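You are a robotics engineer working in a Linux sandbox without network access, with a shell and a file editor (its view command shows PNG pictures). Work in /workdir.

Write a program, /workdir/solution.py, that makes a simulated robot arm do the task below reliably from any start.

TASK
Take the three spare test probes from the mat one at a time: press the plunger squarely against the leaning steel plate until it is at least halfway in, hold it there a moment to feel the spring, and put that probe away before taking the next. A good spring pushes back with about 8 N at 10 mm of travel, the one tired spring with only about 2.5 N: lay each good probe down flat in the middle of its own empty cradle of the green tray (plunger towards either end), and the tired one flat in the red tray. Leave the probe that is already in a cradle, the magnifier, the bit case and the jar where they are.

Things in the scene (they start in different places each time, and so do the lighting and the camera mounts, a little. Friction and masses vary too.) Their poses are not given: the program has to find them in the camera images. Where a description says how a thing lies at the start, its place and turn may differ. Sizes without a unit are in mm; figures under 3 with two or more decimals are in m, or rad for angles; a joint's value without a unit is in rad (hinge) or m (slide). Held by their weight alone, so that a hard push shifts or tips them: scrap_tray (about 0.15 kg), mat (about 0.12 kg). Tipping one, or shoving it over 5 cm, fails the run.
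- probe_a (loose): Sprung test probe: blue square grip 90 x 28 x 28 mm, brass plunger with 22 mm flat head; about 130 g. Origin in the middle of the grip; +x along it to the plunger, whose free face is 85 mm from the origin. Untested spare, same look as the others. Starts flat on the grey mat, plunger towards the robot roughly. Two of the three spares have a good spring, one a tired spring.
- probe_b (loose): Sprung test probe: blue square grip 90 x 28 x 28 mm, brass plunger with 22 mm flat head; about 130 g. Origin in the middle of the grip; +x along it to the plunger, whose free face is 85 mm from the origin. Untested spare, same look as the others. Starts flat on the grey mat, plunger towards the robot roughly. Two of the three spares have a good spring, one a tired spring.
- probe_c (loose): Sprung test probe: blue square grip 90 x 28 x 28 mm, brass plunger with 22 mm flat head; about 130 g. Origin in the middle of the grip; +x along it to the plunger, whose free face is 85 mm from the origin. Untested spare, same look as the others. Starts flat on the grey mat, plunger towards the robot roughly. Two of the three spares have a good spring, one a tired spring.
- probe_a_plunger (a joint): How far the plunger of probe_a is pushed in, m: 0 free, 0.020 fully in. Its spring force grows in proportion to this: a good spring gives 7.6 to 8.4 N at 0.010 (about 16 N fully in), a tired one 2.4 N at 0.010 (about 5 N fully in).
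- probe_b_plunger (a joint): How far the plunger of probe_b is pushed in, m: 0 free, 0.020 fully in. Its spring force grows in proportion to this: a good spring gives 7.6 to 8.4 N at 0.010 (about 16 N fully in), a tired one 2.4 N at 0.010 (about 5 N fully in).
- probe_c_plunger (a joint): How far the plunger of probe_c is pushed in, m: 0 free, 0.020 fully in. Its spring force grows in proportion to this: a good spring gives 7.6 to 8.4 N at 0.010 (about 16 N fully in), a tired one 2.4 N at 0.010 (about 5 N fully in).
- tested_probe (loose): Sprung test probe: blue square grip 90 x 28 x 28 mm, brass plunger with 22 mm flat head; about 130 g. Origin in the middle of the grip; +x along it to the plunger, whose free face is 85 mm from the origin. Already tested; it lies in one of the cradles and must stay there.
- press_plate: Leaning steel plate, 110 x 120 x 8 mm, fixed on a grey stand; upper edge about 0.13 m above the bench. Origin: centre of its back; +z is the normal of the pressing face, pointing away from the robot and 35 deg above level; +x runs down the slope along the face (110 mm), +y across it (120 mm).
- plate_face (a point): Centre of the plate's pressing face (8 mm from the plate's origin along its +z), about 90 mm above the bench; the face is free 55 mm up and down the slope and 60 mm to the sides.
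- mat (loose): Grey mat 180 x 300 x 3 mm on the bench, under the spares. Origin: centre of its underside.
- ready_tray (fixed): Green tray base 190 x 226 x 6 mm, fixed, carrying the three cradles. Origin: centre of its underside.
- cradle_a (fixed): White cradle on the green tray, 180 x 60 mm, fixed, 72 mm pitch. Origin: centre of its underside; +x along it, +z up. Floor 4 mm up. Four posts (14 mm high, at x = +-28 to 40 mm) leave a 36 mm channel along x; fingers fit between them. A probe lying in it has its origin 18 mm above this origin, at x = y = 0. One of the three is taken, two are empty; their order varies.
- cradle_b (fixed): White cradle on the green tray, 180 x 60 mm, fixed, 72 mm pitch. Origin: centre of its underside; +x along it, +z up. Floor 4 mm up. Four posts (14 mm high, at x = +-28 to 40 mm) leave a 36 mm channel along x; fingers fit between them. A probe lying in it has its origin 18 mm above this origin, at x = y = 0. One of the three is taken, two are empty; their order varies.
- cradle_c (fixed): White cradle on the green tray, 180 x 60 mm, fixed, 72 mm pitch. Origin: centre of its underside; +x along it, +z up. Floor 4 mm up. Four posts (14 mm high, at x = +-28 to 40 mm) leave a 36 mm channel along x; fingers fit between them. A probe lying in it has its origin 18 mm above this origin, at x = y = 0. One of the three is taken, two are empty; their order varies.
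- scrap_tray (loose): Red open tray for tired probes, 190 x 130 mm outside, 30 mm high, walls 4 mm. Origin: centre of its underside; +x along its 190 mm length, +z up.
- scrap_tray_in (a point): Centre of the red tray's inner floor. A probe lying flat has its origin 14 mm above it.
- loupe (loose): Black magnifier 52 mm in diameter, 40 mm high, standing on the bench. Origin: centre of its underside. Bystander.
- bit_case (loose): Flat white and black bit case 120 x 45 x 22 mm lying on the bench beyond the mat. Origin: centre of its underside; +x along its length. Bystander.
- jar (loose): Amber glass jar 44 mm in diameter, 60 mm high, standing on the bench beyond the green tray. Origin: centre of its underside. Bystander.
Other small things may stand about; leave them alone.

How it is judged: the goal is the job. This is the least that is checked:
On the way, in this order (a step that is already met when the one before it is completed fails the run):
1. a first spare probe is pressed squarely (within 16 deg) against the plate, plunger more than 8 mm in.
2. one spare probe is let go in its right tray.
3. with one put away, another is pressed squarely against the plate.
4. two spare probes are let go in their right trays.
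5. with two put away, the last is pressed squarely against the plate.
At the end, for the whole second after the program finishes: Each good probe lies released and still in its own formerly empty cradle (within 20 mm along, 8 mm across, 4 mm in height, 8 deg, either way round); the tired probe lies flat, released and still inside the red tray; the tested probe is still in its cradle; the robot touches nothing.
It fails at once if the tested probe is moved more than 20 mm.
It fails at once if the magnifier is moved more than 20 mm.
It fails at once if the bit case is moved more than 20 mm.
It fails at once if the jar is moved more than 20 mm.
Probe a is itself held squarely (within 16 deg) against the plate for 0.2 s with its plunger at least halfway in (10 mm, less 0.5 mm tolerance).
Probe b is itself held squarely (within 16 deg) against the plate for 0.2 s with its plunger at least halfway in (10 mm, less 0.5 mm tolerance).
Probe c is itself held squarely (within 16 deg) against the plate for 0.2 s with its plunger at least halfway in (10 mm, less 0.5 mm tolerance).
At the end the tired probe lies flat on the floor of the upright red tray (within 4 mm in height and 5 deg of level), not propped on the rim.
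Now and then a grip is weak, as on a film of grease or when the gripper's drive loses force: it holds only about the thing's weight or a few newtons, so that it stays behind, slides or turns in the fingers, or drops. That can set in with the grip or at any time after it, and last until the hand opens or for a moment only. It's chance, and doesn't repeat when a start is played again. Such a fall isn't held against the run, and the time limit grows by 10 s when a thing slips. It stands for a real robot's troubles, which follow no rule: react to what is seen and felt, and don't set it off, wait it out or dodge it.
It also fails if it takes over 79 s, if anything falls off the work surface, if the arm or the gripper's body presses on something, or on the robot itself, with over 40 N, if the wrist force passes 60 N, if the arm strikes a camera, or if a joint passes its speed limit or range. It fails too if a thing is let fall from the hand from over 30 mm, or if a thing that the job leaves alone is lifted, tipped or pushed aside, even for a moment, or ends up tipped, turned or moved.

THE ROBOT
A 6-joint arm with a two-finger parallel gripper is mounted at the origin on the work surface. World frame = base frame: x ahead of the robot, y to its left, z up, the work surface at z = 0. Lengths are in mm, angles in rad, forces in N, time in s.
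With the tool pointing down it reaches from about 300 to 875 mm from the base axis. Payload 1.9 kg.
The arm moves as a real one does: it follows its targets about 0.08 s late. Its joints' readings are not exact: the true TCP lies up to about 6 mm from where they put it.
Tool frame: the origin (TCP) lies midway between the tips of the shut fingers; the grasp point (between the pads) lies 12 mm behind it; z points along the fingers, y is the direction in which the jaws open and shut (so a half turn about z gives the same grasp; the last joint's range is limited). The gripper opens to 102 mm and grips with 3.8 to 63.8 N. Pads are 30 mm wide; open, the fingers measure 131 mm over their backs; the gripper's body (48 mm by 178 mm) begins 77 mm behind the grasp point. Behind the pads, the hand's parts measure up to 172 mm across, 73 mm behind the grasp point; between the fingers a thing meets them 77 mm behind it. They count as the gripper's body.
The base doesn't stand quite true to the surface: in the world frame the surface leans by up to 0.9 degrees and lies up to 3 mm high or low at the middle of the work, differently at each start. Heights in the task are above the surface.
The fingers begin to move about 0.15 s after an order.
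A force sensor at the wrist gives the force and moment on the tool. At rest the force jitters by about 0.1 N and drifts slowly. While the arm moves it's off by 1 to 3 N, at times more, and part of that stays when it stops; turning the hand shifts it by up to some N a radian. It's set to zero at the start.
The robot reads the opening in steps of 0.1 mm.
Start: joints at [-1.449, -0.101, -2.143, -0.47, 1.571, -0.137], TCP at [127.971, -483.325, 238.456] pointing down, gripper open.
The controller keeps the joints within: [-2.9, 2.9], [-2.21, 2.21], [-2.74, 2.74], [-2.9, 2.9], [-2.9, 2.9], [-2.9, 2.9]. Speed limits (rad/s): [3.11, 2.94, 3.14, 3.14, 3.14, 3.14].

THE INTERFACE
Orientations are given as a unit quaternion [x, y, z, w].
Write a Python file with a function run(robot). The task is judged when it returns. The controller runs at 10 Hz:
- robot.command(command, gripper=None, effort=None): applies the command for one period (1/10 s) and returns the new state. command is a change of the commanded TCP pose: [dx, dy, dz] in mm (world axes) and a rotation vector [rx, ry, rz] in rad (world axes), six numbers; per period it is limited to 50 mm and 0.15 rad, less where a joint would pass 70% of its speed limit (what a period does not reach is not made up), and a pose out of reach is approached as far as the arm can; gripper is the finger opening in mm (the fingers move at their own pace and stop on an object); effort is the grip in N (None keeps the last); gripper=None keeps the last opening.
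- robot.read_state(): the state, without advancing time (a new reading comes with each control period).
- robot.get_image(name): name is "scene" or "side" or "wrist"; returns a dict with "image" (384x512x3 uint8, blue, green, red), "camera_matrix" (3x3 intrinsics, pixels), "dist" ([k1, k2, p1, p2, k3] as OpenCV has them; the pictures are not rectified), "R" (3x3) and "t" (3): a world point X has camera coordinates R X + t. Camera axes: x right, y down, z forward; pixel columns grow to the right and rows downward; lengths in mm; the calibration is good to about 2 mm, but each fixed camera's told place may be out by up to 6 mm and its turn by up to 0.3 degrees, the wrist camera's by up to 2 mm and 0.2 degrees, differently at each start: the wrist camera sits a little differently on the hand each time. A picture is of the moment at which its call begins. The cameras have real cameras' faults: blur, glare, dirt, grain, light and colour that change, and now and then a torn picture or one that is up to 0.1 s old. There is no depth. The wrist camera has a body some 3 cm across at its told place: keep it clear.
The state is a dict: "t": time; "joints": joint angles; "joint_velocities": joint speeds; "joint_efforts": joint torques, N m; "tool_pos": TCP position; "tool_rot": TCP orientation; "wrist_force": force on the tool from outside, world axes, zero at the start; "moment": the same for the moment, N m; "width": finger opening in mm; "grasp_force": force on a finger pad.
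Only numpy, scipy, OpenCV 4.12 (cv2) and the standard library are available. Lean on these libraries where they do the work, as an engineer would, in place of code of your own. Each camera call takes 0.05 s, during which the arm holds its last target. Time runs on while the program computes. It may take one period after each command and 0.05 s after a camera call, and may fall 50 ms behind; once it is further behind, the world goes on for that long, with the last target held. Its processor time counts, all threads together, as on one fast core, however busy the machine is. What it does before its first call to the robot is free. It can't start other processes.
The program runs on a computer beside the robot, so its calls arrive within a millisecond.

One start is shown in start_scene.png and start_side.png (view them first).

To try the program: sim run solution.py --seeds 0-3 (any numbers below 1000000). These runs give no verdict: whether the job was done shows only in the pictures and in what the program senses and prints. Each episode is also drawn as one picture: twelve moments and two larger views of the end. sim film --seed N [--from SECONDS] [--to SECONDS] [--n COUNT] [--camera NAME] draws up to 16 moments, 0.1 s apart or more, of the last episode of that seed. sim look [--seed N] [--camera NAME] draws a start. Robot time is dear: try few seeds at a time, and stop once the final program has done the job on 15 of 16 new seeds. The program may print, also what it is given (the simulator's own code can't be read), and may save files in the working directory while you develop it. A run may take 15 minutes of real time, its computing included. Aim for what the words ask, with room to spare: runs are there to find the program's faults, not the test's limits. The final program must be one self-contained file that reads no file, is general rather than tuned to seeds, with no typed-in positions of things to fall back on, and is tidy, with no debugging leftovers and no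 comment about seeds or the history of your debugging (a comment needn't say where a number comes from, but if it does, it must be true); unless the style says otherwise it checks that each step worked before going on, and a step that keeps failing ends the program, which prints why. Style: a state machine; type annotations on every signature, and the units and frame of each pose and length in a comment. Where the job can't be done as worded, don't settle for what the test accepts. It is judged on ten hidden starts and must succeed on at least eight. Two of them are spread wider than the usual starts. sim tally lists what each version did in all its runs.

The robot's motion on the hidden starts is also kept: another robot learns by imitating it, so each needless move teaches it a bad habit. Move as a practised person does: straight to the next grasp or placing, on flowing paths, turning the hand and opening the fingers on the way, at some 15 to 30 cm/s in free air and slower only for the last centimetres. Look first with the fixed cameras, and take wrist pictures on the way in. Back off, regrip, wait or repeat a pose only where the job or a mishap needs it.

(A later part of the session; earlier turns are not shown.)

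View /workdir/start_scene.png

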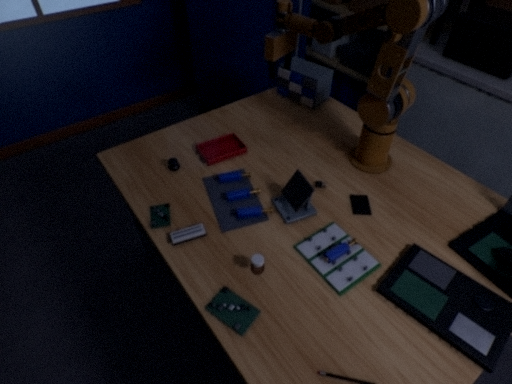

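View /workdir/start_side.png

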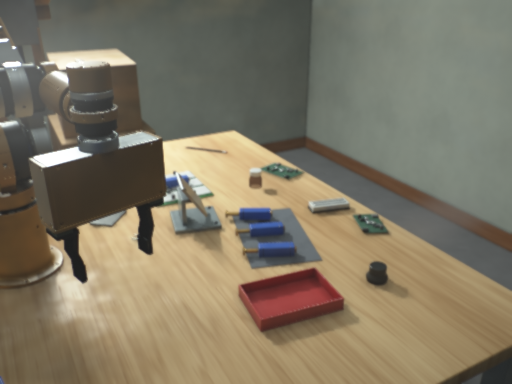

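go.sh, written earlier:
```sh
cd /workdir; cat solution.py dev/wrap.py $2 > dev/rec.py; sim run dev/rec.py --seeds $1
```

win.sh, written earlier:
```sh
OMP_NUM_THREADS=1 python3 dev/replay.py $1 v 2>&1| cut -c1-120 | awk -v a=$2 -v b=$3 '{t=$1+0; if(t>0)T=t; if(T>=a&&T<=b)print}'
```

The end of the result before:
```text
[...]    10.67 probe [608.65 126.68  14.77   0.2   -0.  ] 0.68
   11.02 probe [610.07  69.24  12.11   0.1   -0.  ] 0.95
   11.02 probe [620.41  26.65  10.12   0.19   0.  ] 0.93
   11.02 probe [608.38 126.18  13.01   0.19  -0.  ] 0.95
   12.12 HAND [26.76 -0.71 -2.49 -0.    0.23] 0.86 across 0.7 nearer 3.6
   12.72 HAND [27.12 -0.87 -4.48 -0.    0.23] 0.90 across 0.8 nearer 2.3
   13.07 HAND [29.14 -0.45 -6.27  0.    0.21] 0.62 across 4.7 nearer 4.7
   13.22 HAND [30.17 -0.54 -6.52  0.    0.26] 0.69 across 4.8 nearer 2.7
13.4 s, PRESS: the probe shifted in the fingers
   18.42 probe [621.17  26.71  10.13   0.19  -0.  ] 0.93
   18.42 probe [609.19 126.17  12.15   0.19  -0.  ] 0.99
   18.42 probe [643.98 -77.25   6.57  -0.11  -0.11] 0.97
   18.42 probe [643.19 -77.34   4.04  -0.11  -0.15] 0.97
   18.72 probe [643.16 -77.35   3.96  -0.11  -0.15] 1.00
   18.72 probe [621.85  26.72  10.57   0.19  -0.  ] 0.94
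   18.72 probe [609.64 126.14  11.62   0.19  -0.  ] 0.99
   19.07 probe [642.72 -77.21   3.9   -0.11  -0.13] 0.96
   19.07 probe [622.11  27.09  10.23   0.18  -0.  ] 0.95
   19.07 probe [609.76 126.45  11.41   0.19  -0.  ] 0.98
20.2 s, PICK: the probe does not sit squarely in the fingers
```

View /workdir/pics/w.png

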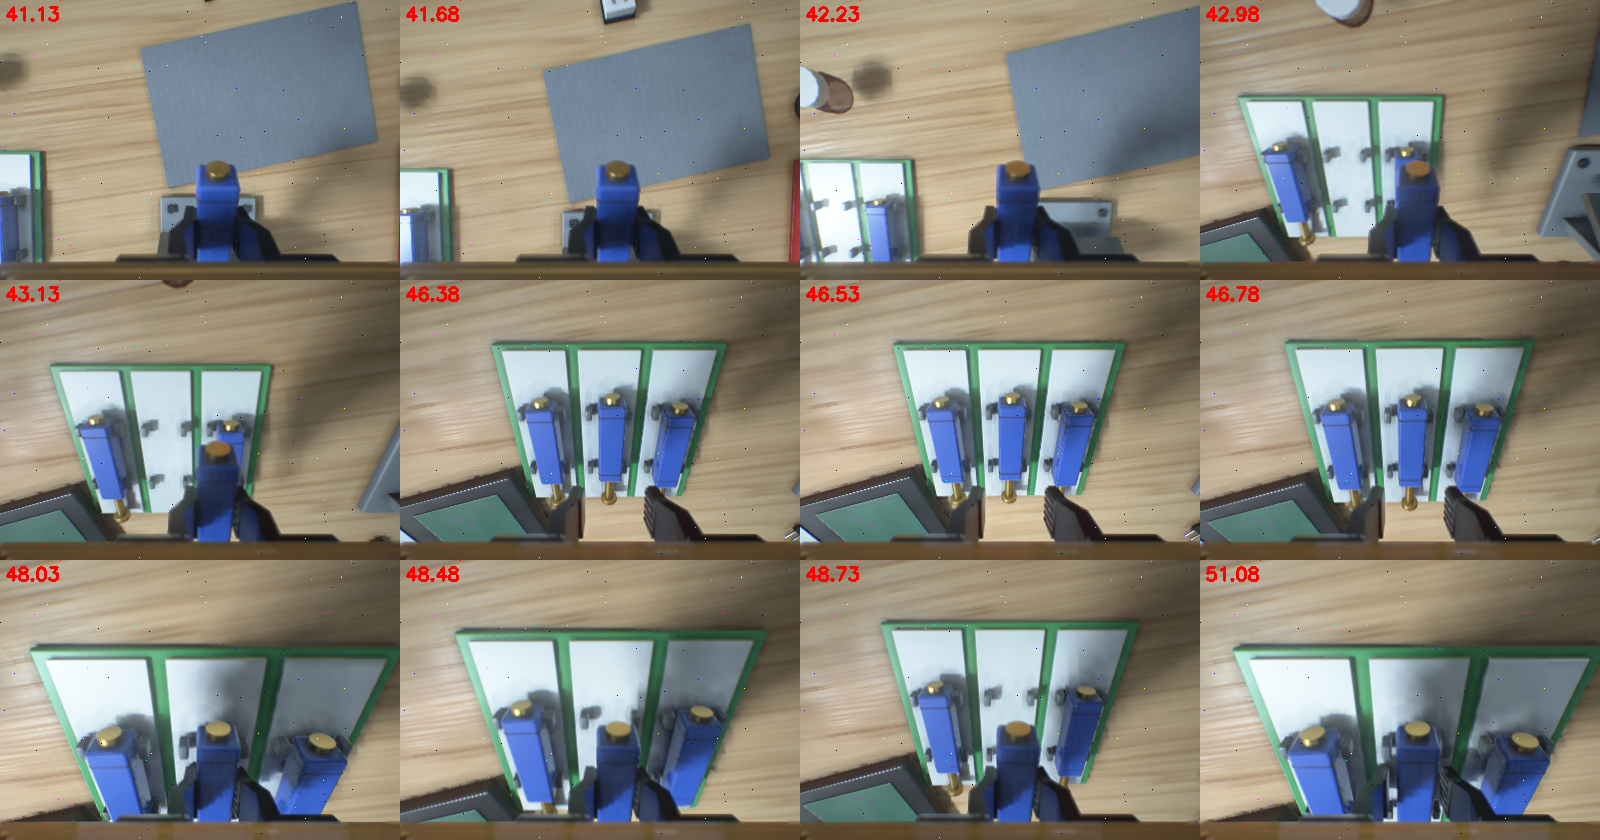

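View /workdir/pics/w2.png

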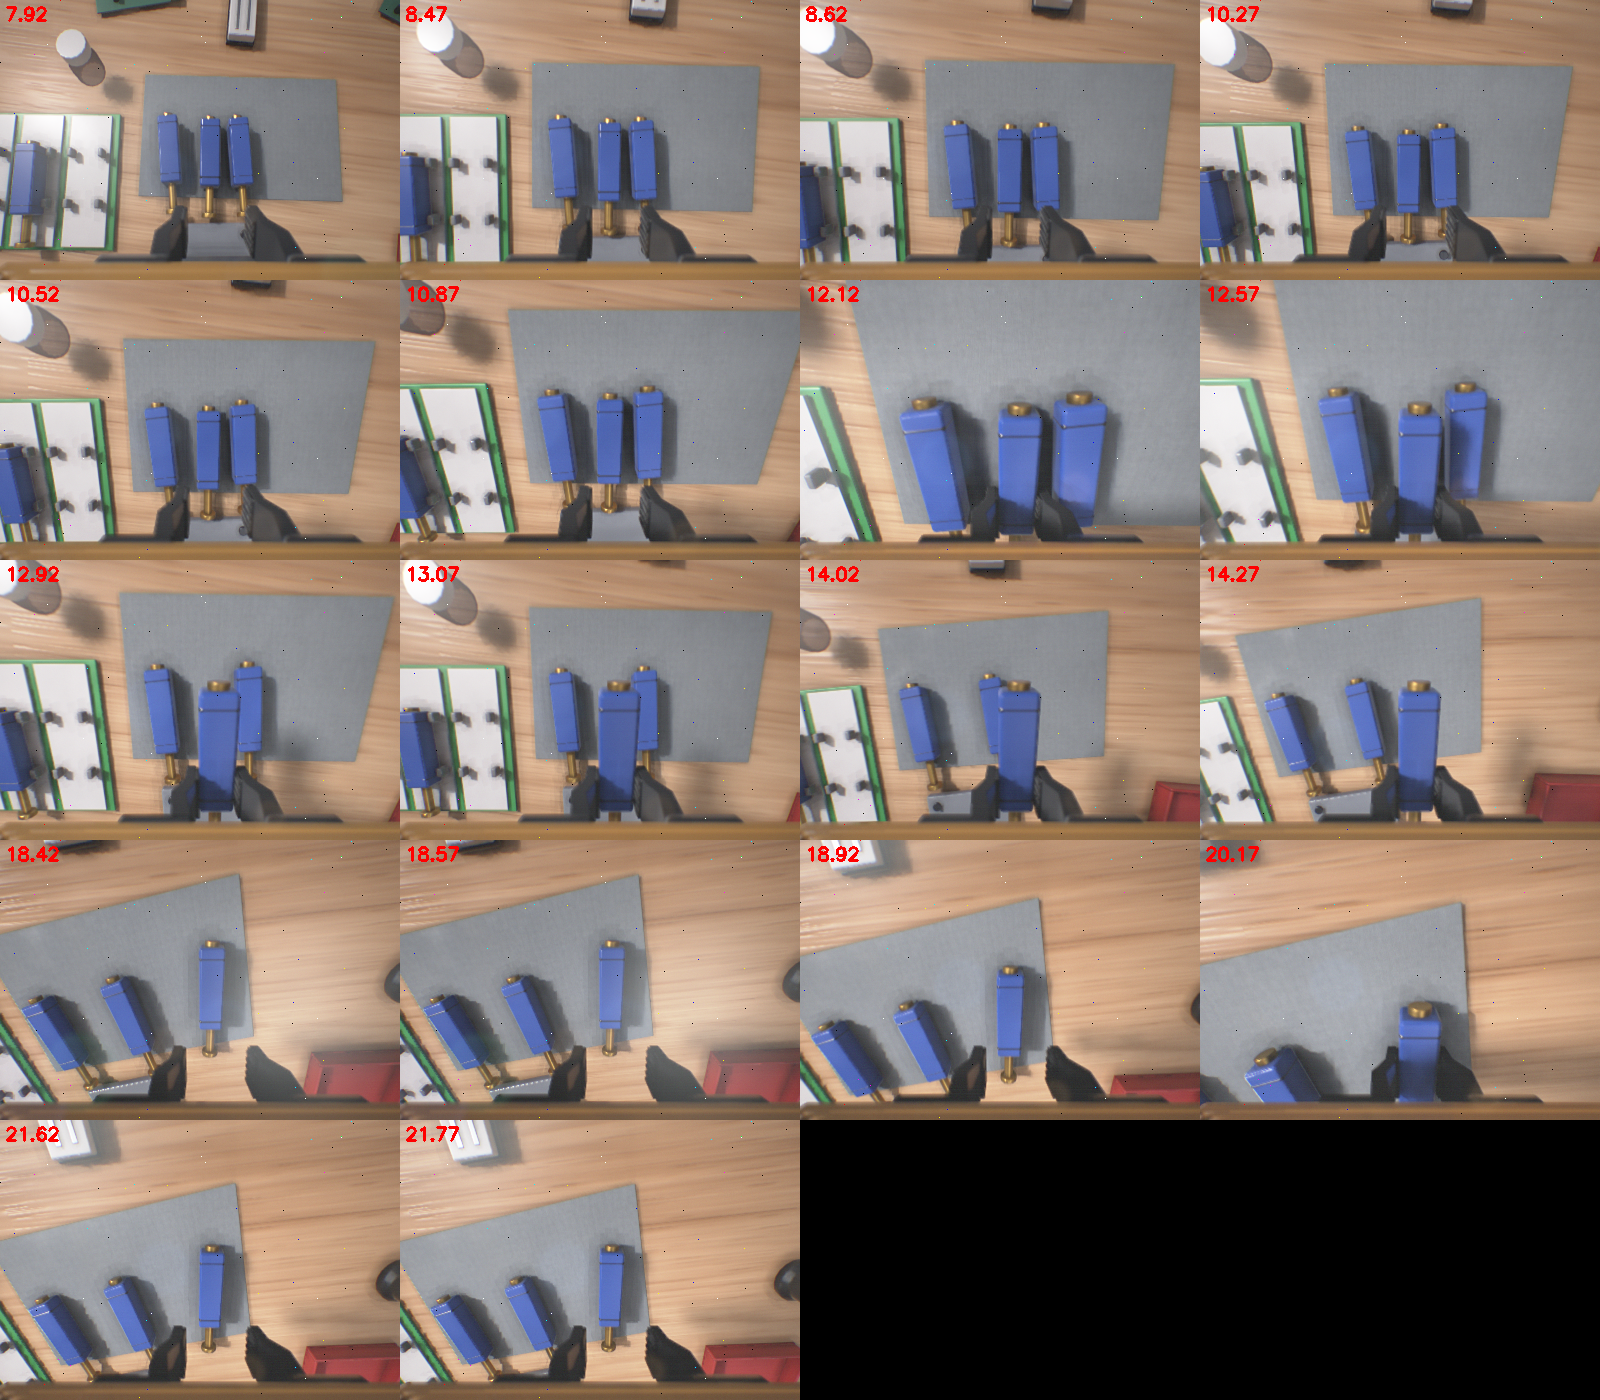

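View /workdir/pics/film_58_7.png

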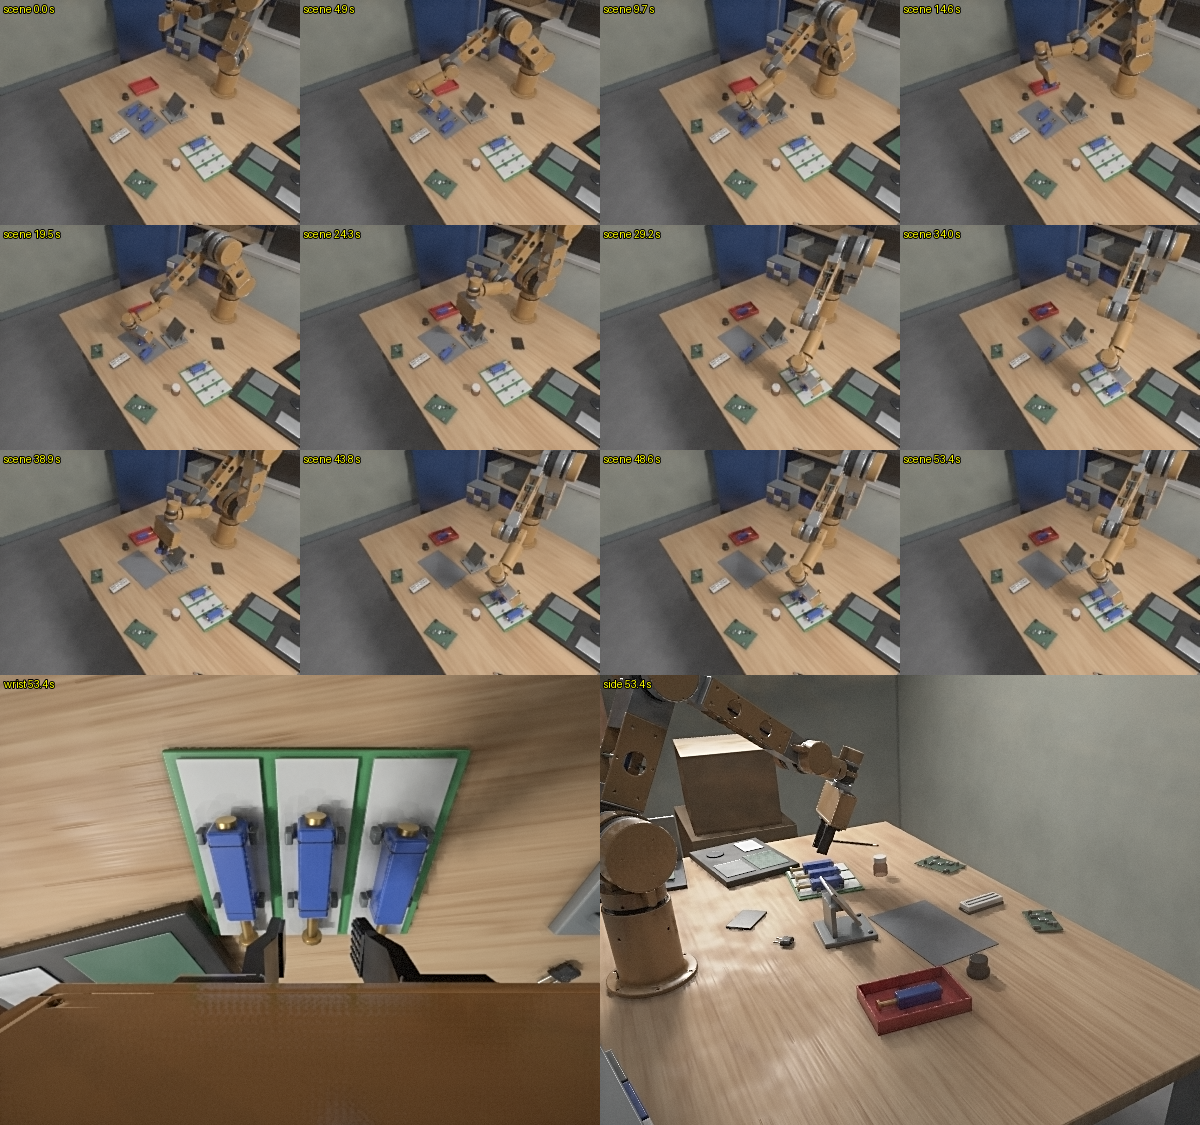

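```bash
cd /workdir; export OMP_NUM_THREADS=1; python3 dev/harvest.py v3 10 11 12 13 | grep place
cat > dev/et.py <<'E'
import sys,pickle,glob; sys.path[:0]=['.','dev']
import numpy as np,cv2, solution as S
np.set_printoptions(precision=2,suppress=True,linewidth=170)
def patch(v,c,size):
    p=cv2.getRectSubPix(v.image,size,tuple(map(float,c)));return ((p@S.BLUE)/(p.sum(-1)+.3)).astype('f4')
for f in sorted(glob.glob('data/h*.pkl')):
    H=[];odd=[]
    for e in pickle.load(open(f,'rb')):
        if e['v'][4]: continue
        v=S.View(e['v'][0].astype('f4'),*e['v'][1:])
        if e['first']:
            c=v.project(S.to_world(e['fit'],np.array([[45.,0,8]])))[0];T=patch(v,c,(27,17));continue
        r=cv2.matchTemplate(patch(v,c,(33,41)),T,cv2.TM_CCOEFF_NORMED);_,m,_,(x,y)=cv2.minMaxLoc(r)
        if m<.7 or abs(y-12)>2: odd.append((round(e['t'],1),round(m,2),y-12))
        else: H.append((m,abs(y-12)))
    H=np.array(H);print(f,len(H),np.sort(H[:,0])[:3],np.bincount(H[:,1].astype(int)),odd)
E
python3 dev/et.py
```

```text
10 place None early 1.3 tray z -1.2 home z 12.3 seen [26.8 -0.7 -2.5 -0.   0.2] peak 11
11 place False early 1.4 tray z -0.1 home z 15.6 seen [ 0.7 -0.4 -8.9  0.   0.2] peak 10
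12 place False early 0.0 tray z -3.4 home z 12.9 seen [27.4  0.7 -1.7 -0.   0.3] peak 10
12 place None early -3.7 tray z -3.4 home z 10.7 seen [ 0.6  0.9 -7.6 -0.   0.3] peak 10
12 place True early 2.1 tray z -5.7 home z 10.7 seen [ 2.5  1.  -9.2 -0.   0.3] peak 15
12 place True early 8.7 tray z -5.5 home z 14.0 seen [ 2.4  1.  -9.5 -0.   0.2] peak 17
data/h1.pkl 26 [0.98 0.98 0.99] [ 6 15  5] []
data/h10.pkl 4 [0.99 0.99 1.  ] [1 3] [(13.1, 0.99, -4), (13.2, 0.99, -5)]
data/h11.pkl 12 [0.95 0.96 0.96] [7 2 3] [(16.9, 0.77, -9), (17.1, 0.44, -12)]
data/h12.pkl 35 [0.98 0.98 0.98] [19 13  3] [(9.3, 0.02, -12), (24.2, 0.99, -11), (24.2, 0.99, -11)]
data/h13.pkl 1 [0.99] [1] []
data/h2.pkl 30 [0.97 0.97 0.97] [ 8 22] []
data/h3.pkl 29 [0.98 0.98 0.98] [13  9  7] []
data/h4.pkl 21 [0.98 0.99 0.99] [ 6 15] [(28.6, 0.99, -3), (29.1, 0.99, -4), (29.5, 0.99, -4), (30.2, 0.99, -4), (30.8, 0.99, -4), (31.2, 0.98, -3)]
data/h5.pkl 26 [0.98 0.98 0.99] [ 8 14  4] []
data/h6.pkl 30 [0.95 0.95 0.95] [13 11  6] [(18.2, 0.96, -3)]
data/h7.pkl 29 [0.98 0.98 0.98] [11 14  4] [(32.5, 0.98, -3), (32.6, 0.25, -8)]
data/h8.pkl 13 [0.99 0.99 0.99] [6 7] []
data/h9.pkl 37 [0.97 0.97 0.98] [21 13  3] [(27.8, 0.98, -10), (27.8, 0.98, -12)]
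```

```bash
cd /workdir; bash dev/win.sh 12 39.8 42.3 | grep -vE " v *[0-9]+ \["; bash dev/win.sh 12 45.6 49.2;  python3 dev/wim.py 12 40.5 52
```

View /workdir/pics/film_58_8.png

```text
   40.02 probe [631.13  64.47  14.1   -0.39  -0.  ] 0.99
   40.27 probe [631.51  64.51  13.99  -0.39  -0.  ] 0.74
   41.38 HAND [ 2.41  1.   -9.53 -0.    0.24] 0.90 across 2.8 nearer 3.2
   41.98 HAND [  3.41   0.9  -12.75  -0.     0.29] 0.94 across 0.5 nearer 1.3
45.62 [443.44 141.69 121.14] v  0 [15.48  1.91  4.81] [ 0.27 -2.13 -0.06] 27.8 45
   spring 16.0 15.53 [ 0.8   1.75 11.09]
45.6 s: 11.1 N at 14.3 mm, a good spring
45.73 [443.68 141.73 121.04] v 45 [14.27  1.91  5.2 ] [ 0.22 -1.92 -0.05] 27.8 45
45.83 [447.12 142.31 122.53] v104 [10.47  1.65  5.33] [ 0.16 -1.   -0.05] 27.8 45
45.92 [455.24 143.67 127.5 ] v164 [6.04 0.77 0.17] [-0.04  0.28 -0.05] 27.8 45
46.02 [468.16 146.04 135.14] v188 [ 4.71  0.01 -0.27] [-0.07  0.42 -0.06] 27.8 45
46.17 [486.61 151.47 144.22] v181 [ 4.47 -0.9  -0.49] [-0.12  0.45 -0.08] 27.8 45
   46.17 HAND [  3.27   0.84 -12.18  -0.     0.27] 0.85 across 0.9 nearer 1.5
   46.17 ready [588.43 300.33  -4.28  -0.16  -0.  ] 0.84
46.27 [499.97 159.4  142.13] v176 [ 5.63  0.27 -0.64] [-0.05  0.28 -0.06] 27.8 45
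46.38 [515.6 170.3 142. ] v166 [6.42 0.35 0.97] [ 0.01  0.14 -0.05] 27.8 45
46.48 [527.44 180.77 136.9 ] v161 [ 5.7   0.57 -0.84] [ 0.01  0.1  -0.06] 27.8 45
46.58 [537.39 191.02 129.21] v162 [5.74 0.94 0.53] [ 0.01  0.02 -0.06] 27.8 45
46.67 [547.12 201.11 120.58] v171 [ 6.13  0.86 -0.28] [ 0.01 -0.06 -0.06] 27.8 45
46.83 [556.17 210.92 106.95] v179 [ 3.92 -0.06 -1.17] [-0.08 -0.01 -0.06] 27.8 45
   46.83 HAND [  3.04   0.89 -13.23  -0.     0.29] 0.79 across 0.2 nearer 2.0
   46.83 ready [588.86 301.73  -6.28  -0.17  -0.  ] 0.79
46.92 [564.35 219.    96.96] v184 [ 5.98  0.49 -0.54] [-0.01 -0.25 -0.07] 27.8 45
47.08 [568.81 225.3   75.89] v168 [ 4.87 -0.7  -1.5 ] [-0.08 -0.18 -0.05] 27.8 45
   47.08 HAND [  3.32   0.94 -13.4   -0.     0.3 ] 0.91 across 0.2 nearer 1.6
   47.08 ready [588.82 300.66  -5.47  -0.16  -0.  ] 0.83
47.17 [571.84 228.4   64.05] v136 [ 6.54 -0.21 -0.89] [-0.03 -0.32 -0.07] 27.8 45
47.27 [571.74 229.12  49.85] v 98 [ 5.04 -0.23 -3.38] [-0.08 -0.27 -0.06] 27.8 45
47.38 [572.36 229.35  41.22] v 73 [ 5.44 -0.07 -2.38] [-0.07 -0.29 -0.06] 27.8 45
47.48 [573.44 229.62  35.99] v 61 [ 5.54 -0.69 -1.67] [-0.06 -0.28 -0.07] 27.8 45
47.58 [573.94 229.61  30.93] v 49 [ 5.45 -0.22 -2.4 ] [-0.05 -0.28 -0.06] 27.8 45
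47.67 [573.9  229.31  26.01] v 37 [ 5.52 -0.54 -1.95] [-0.06 -0.27 -0.06] 27.8 45
47.77 [574.28 229.26  22.77] v 26 [ 2.25 -2.36 14.21] [-0.37  1.88  0.18] 27.8 45
47.88 [574.84 229.29  22.11] v 28 [ 2.44 -0.98 10.75] [-0.14  1.61  0.07] 27.8 45
47.98 [574.53 229.24  22.67] v  8 [ 5.44 -0.04 -1.4 ] [-0.06 -0.25 -0.07] 27.8 45
48.08 [574.72 229.28  22.67] v  0 [ 5.39 -0.04 -0.84] [-0.04 -0.21 -0.07] 34.3 0
48.17 [574.89 229.26  22.68] v  0 [ 5.65  0.05 -0.68] [-0.05 -0.21 -0.06] 42.8 0
   48.17 probe [578.12 229.14  16.4   -0.16  -0.  ] 0.91
48.33 [574.19 229.04  22.74] v 47 [ 5.43 -0.07 -1.21] [-0.05 -0.21 -0.06] 43.9 0
48.42 [573.16 228.77  27.28] v109 [ 5.47  0.04 -1.79] [-0.06 -0.21 -0.06] 44.0 0
48.52 [573.66 228.88  40.21] v161 [ 5.73 -0.06 -0.76] [-0.05 -0.22 -0.07] 44.0 0
48.62 [575.2  229.26  57.89] v134 [ 5.64 -0.26 -0.42] [-0.05 -0.21 -0.06] 44.0 0
48.73 [576.21 229.49  72.26] v 93 [ 5.58 -0.27 -0.07] [-0.05 -0.2  -0.07] 44.0 0
48.83 [575.64 229.35  80.38] v 74 [ 5.39 -0.59 -0.46] [-0.05 -0.21 -0.05] 44.0 0
48.92 [574.75 229.14  85.73] v 61 [ 5.32 -0.51 -0.77] [-0.05 -0.21 -0.06] 44.0 0
49.02 [574.59 229.07  90.99] v 48 [ 5.71 -0.65 -0.85] [-0.05 -0.2  -0.06] 44.0 0
49.12 [574.75 229.12  95.76] v 36 [ 5.47 -0.08 -0.95] [-0.05 -0.22 -0.07] 44.0 0
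49.1 s: all three probes are tested and put away
```

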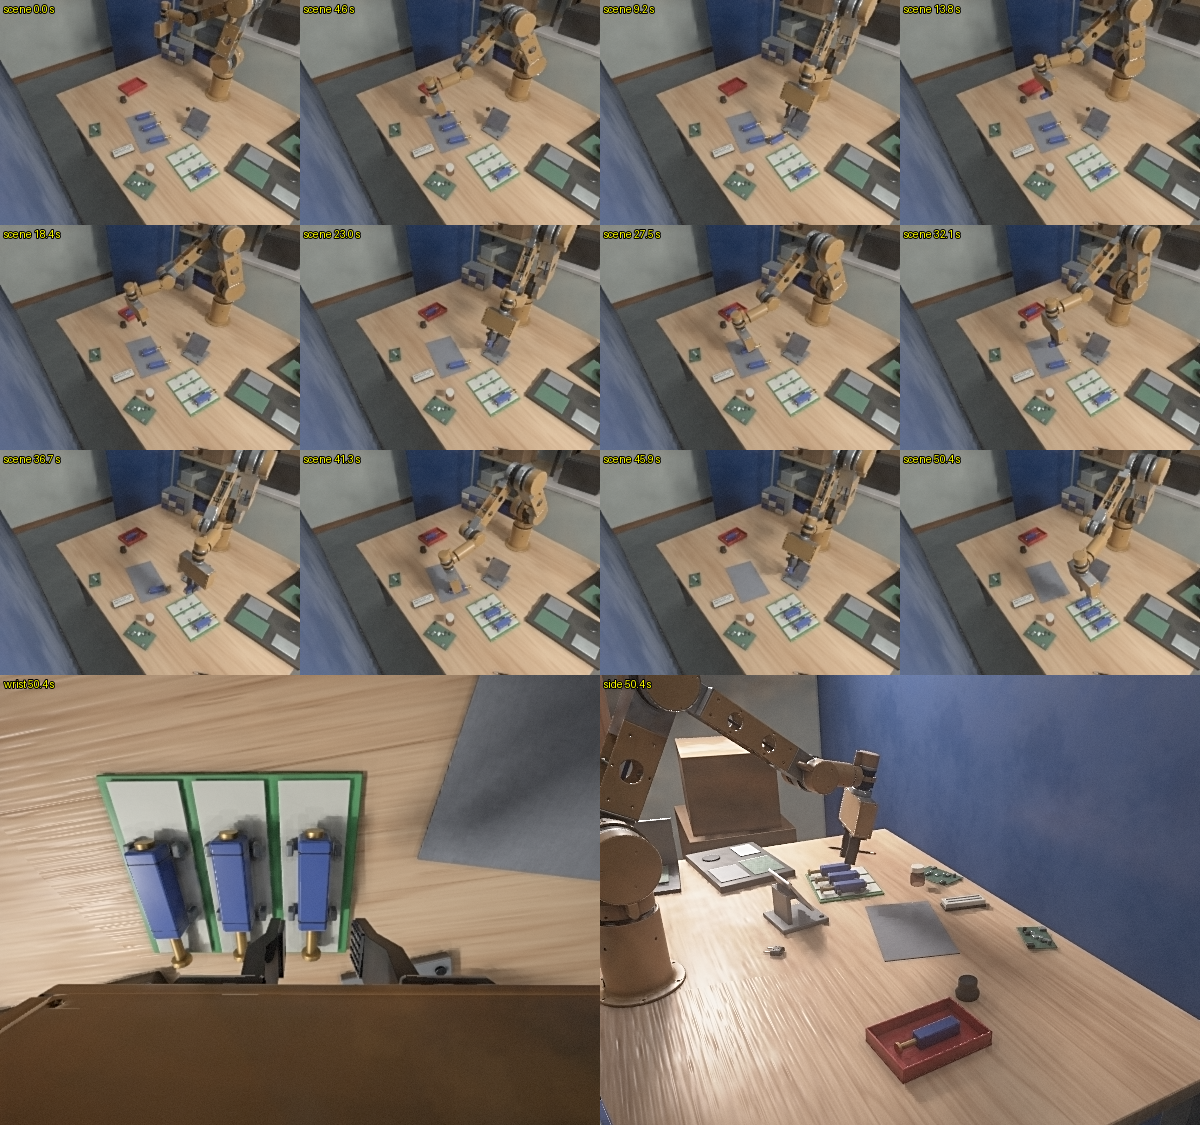

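```bash
cd /workdir; export OMP_NUM_THREADS=1
PYTHONPATH=dev python3 - <<'E'
from ed import Ed
e=Ed()
e.rep("GRASP_ABOVE_AXIS = 7.0 ","GRASP_ABOVE_AXIS = 5.5 ")
e.rep("MAX_MISHAPS = 5 ","MAX_MISHAPS = 8 ")
e.rep("GRIP_FORCE = 45.0 ","GRIP_FORCE = 50.0 ")
e.rep("""    ray = (view.eye - rough[:3]) / (view.eye[2] - rough[2])
""","""    def is_new(probe: Thing) -> bool:
        return all(np.linalg.norm(probe.pose[:3] - pose[:3]) > 18 for pose in known)

    probe, _ = fit_edges(view, Thing(PROBE, rough, spread(10, 5, 0.2)))
    probe, share = fit_edges(view, Thing(PROBE, probe.pose, spread(6, 4, 0.08)))
    if share > 0.8 and is_new(probe):
        return probe, share
    ray = (view.eye - rough[:3]) / (view.eye[2] - rough[2])
""")
e.rep("if merit > best_merit and all(np.linalg.norm(probe.pose[:3] - pose[:3]) > 18 for pose in known):","if merit > best_merit and is_new(probe):")
e.rep("def taken_cradle(",'''class TailMark:
    """The look of a held probe's brass tail cap, which tells whether the probe has moved."""

    def __init__(self, view: View, probe: Pose) -> None:
        self.pixel = view.project(to_world(probe, np.array([[45.0, 0, 8]])))[0]
        self.template = self.blueness(view, (27, 17))

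    def blueness(self, view: View, size: tuple[int, int]) -> Array:
        patch = cv2.getRectSubPix(view.image, size, tuple(self.pixel))
        return (patch @ BLUE / (patch.sum(-1) + 0.3)).astype(np.float32)

    def unmoved(self, view: View) -> bool:
        match = cv2.matchTemplate(self.blueness(view, (33, 41)), self.template, cv2.TM_CCOEFF_NORMED)
        _, likeness, _, (_, row) = cv2.minMaxLoc(match)
        return likeness > 0.7 and abs(row - len(match) // 2) <= 5      # pixels, about 3.5 mm


def taken_cradle(''')
e.rep("""        self.grip_seen: Pose | None = None      # the same as the wrist camera first saw it
""","""        self.mark: TailMark | None = None       # its tail as the wrist camera first saw it
""")
e.between("        expected = self.grip if self.grip_seen","        self.slipped = self.doubts","""        if self.mark is None:
            seen, share = fit_edges(hand, Thing(PROBE, self.grip, spread(4, 4, 0.003, 0.12)))
            if share > 0.45 and np.linalg.norm(seen.pose[:2] - self.grip[:2]) < 12:
                self.mark = TailMark(hand, seen.pose)
                self.grip[1] = seen.pose[1]     # cancels the camera's sideways error when placing
        self.doubts = 0 if self.mark is not None and self.mark.unmoved(hand) else self.doubts + 1
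""")
e.rep("self.grip_seen, self.doubts, self.slipped = None","self.mark, self.doubts, self.slipped = None")
e.rep("""            if self.lower(above(-leeway)()[2], 45, 2.5):
""","""            if self.lower(above(leeway + 6)()[2], 45, 2.5) or self.lower(above(-leeway)()[2], 20, 2.5):
""")
e.between("        options = []\n        for shift, tilt, opening","        arrived = self.travel(lambda: grasp","""        options = []
        for shift, tilt, opening in itertools.product((0, 14, -14, 26, -26), (self.grasp_tilt(), 0.0),
                                                      (GRASP_OPENING, 42.0, 36.0)):
            descent = np.array([moved(grasp(shift, tilt), z * UP) for z in (0, 15, 40)])
            gap = clearance(descent, [*hand_boxes(opening), WRIST_CAMERA], obstacles)
            options.append((gap - 0.08 * abs(shift) - 0.5 * (tilt == 0), shift, tilt, opening))
            if gap > 3:
                break
        _, shift, tilt, arm.opening = max(options)
""")
e.rep("            depth = travel[-1] - touch\n","            depth = min(travel[-1] - touch, force / rate + 1.5)     # the force must bear it out\n")
e.rep("force / (rate * depth) - 1) > 0.35","force / (rate * depth) - 1) > 0.3")
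e.rep("        if arm.width < GRASP_OPENING - 5:","        if arm.width < RELEASE_OPENING - 5:")
e.save()
E
sed -i "s/j.grip_seen is None/j.mark is None/; s/'seen',j.grip_seen.round(1),//; s/\[2\]-7-/[2]-5.5-/" dev/harvest.py
cp solution.py dev/v4.py; bash dev/go.sh 200-207
```

```text
seed 200: ran (37.41 s, 0.11 s of it while the program computed)
  peaks (forces smoothed over 0.04 s; joint_speed as a share of its limit): {'wrist_N': 18.26, 'joint_speed': 0.42}
  printed:
    8.9 s: 11.0 N at 13.8 mm, a good spring
    19.9 s: 3.4 N at 14.7 mm, a tired spring
    31.9 s: 11.6 N at 14.2 mm, a good spring
    36.1 s: all three probes are tested and put away
    log 16
seed 201: ran (35.16 s, 0.16 s of it while the program computed)
  peaks (forces smoothed over 0.04 s; joint_speed as a share of its limit): {'wrist_N': 14.19, 'joint_speed': 0.47}
  printed:
    9.1 s: 3.3 N at 14.4 mm, a tired spring
    19.2 s: 11.2 N at 14.3 mm, a good spring
    29.6 s: 11.5 N at 14.1 mm, a good spring
    33.9 s: all three probes are tested and put away
    log 17
seed 202: ran (35.89 s, 0.14 s of it while the program computed)
  peaks (forces smoothed over 0.04 s; joint_speed as a share of its limit): {'wrist_N': 16.72, 'joint_speed': 0.46}
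  printed:
    8.7 s: 10.7 N at 13.9 mm, a good spring
    18.9 s: 11.3 N at 14.0 mm, a good spring
    29.6 s: 3.3 N at 14.6 mm, a tired spring
    34.6 s: all three probes are tested and put away
    log 15
seed 203: ran (35.48 s, 0.13 s of it while the program computed)
  peaks (forces smoothed over 0.04 s; joint_speed as a share of its limit): {'wrist_N': 26.12, 'joint_speed': 0.46}
  printed:
    8.4 s: 11.5 N at 14.0 mm, a good spring
    19.2 s: 10.8 N at 13.8 mm, a good spring
    29.4 s: 3.6 N at 14.6 mm, a tired spring
    34.2 s: all three probes are tested and put away
    log 14
seed 204: ran (37.29 s, 0.14 s of it while the program computed)
  peaks (forces smoothed over 0.04 s; joint_speed as a share of its limit): {'wrist_N': 12.01, 'joint_speed': 0.42}
  printed:
    8.7 s: 3.5 N at 14.7 mm, a tired spring
    20.7 s: 11.7 N at 14.5 mm, a good spring
    31.6 s: 11.1 N at 14.1 mm, a good spring
    36.0 s: all three probes are tested and put away
    log 18
seed 205: ran (36.98 s, 0.13 s of it while the program computed)
  peaks (forces smoothed over 0.04 s; joint_speed as a share of its limit): {'wrist_N': 29.56, 'joint_speed': 0.46}
  printed:
    8.4 s: 11.6 N at 14.4 mm, a good spring
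    19.3 s: 3.7 N at 15.5 mm, a tired spring
    30.7 s: 11.2 N at 14.1 mm, a good spring
    35.7 s: all three probes are tested and put away
    log 20
seed 206: ran (38.18 s, 0.08 s of it while the program computed)
  peaks (forces smoothed over 0.04 s; joint_speed as a share of its limit): {'wrist_N': 21.27, 'joint_speed': 0.39}
  printed:
    8.8 s: 11.1 N at 13.9 mm, a good spring
    19.8 s: 11.0 N at 13.9 mm, a good spring
    31.1 s: 3.5 N at 15.0 mm, a tired spring
    36.9 s: all three probes are tested and put away
    log 21
seed 207: ran (35.54 s, 0.14 s of it while the program computed)
  peaks (forces smoothed over 0.04 s; joint_speed as a share of its limit): {'wrist_N': 19.14, 'joint_speed': 0.49}
  printed:
    8.3 s: 11.1 N at 13.9 mm, a good spring
    18.5 s: 11.6 N at 14.2 mm, a good spring
    28.4 s: 3.7 N at 15.0 mm, a tired spring
    34.2 s: all three probes are tested and put away
    log 19
seed 200 drawn, picture: /workdir/pics/film_66_200.png
seed 201 drawn, picture: /workdir/pics/film_66_201.png
seed 202 drawn, picture: /workdir/pics/film_66_202.png
seed 203 drawn, picture: /workdir/pics/film_66_203.png
seed 204 drawn, picture: /workdir/pics/film_66_204.png
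seed 205 drawn, picture: /workdir/pics/film_66_205.png
seed 206 drawn, picture: /workdir/pics/film_66_206.png
seed 207 drawn, picture: /workdir/pics/film_66_207.png
8 run
```

```bash
cd /workdir; export OMP_NUM_THREADS=1; python3 dev/harvest.py v4 14 15 16 17 18 19 20 21 | grep place
cat > dev/ends.py <<'E'
import sys,cv2,numpy as np
ims=[]
for f in sys.argv[1:]:
    im=cv2.imread(f);a=im[675:1000,50:550];b=im[775:1100,750:1150];t=np.hstack([a,b]).copy();cv2.putText(t,f.split('_')[-1][:-4],(5,25),0,.8,(0,0,255),2);ims.append(t)
if len(ims)%2: ims.append(ims[0]*0)
cv2.imwrite('pics/ends.png',np.vstack([np.hstack(ims[i:i+2]) for i in range(0,len(ims),2)]))
E
python3 dev/ends.py pics/film_66_*.png
python3 - <<'E'
import pickle,numpy as np,cv2
np.set_printoptions(precision=1,suppress=True)
rows=[]
for k in range(14,22):
    L=[e for e in pickle.load(open(f'data/r{k}.pkl','rb')) if e[0]=='c']
    F=np.array([e[1]['wrist_force'] for e in L]);d=np.linalg.norm(np.diff(F,axis=0),axis=1)
    print(k,[(round(L[i+1][1]['t'],1),round(d[i]),round(L[i+1][1]['width']),round(L[i+1][1]['tool_pos'][2])) for i in np.flatnonzero((d>7)&(np.diff(F[:,2])>0))],'q3 min %.2f'%min(e[1]['joints'][2] for e in L))
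    if k<17:
        P=np.array([e[1]['tool_pos'] for e in L]);t=np.array([e[1]['t'] for e in L]);v=np.linalg.norm(np.diff(P,axis=0),axis=1)/np.diff(t)
        im=np.full((320,1500,3),255,'u1');cv2.polylines(im,[np.c_[t[1:]*40,310-v].astype('i4')],0,(0,0,255));cv2.polylines(im,[np.c_[t*40,310-P[:,2]].astype('i4')],0,(255,0,0));rows.append(im)
cv2.imwrite('pics/t.png',np.vstack(rows))
E
```

View /workdir/pics/ends.png

View /workdir/pics/t.png

```text
14 place True early 1.8 tray z -5.0 home z 17.2 peak 25
14 place True early 1.6 tray z -4.5 home z 15.5 peak 25
14 place False early 1.3 tray z -2.6 home z 14.8 peak 15
15 place True early 0.8 tray z -4.4 home z 11.7 peak 14
15 place True early 1.0 tray z -4.1 home z 12.7 peak 20
15 place False early 2.9 tray z -8.1 home z 12.4 peak 14
16 place True early 2.0 tray z -3.9 home z 16.7 peak 11
16 place False early -0.7 tray z -4.6 home z 13.2 peak 10
16 place True early 0.9 tray z -3.6 home z 15.1 peak 18
17 place False early 13.8 tray z -2.3 home z 11.4 peak 9
17 place True early 0.4 tray z -3.3 home z 10.9 peak 9
17 place True early -0.2 tray z -2.9 home z 12.5 peak 15
18 place False early 5.7 tray z -6.5 home z 13.7 peak 6
18 place True early -0.2 tray z -0.1 home z 14.3 peak 13
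18 place True early 1.1 tray z -0.0 home z 16.1 peak 12
19 place True early 1.1 tray z -1.8 home z 17.1 peak 12
19 place True early 0.9 tray z -2.1 home z 16.3 peak 18
19 place False early 0.2 tray z 0.1 home z 14.4 peak 12
20 place True early 0.9 tray z -1.5 home z 15.3 peak 24
20 place False early -1.0 tray z -5.5 home z 12.3 peak 10
20 place True early -4.8 tray z -1.2 home z 10.4 peak 26
21 place True early 1.8 tray z -7.0 home z 13.4 peak 21
21 place True early -2.0 tray z -7.2 home z 9.1 peak 15
21 place False early -2.3 tray z -7.0 home z 8.4 peak 9
14 [(11.9, 26, 28, 15), (22.4, 25, 28, 15), (32.8, 15, 28, 11)] q3 min -2.47
15 [(11.8, 12, 28, 14), (21.8, 20, 28, 15), (33.2, 15, 28, 7)] q3 min -2.62
16 [(12.2, 12, 28, 16), (24.4, 10, 28, 7), (34.8, 19, 28, 15)] q3 min -2.51
17 [(11.8, 8, 28, 23), (32.5, 15, 28, 15)] q3 min -2.49
18 [(24.0, 12, 28, 18), (34.6, 12, 28, 19)] q3 min -2.46
19 [(11.3, 9, 28, 17), (21.3, 18, 28, 17), (32.9, 12, 28, 12)] q3 min -2.65
20 [(12.1, 24, 28, 17), (23.3, 11, 28, 5), (34.3, 27, 28, 12)] q3 min -2.57
21 [(11.9, 22, 28, 13), (23.0, 9, 28, 9), (35.5, 9, 28, 2)] q3 min -2.55
```

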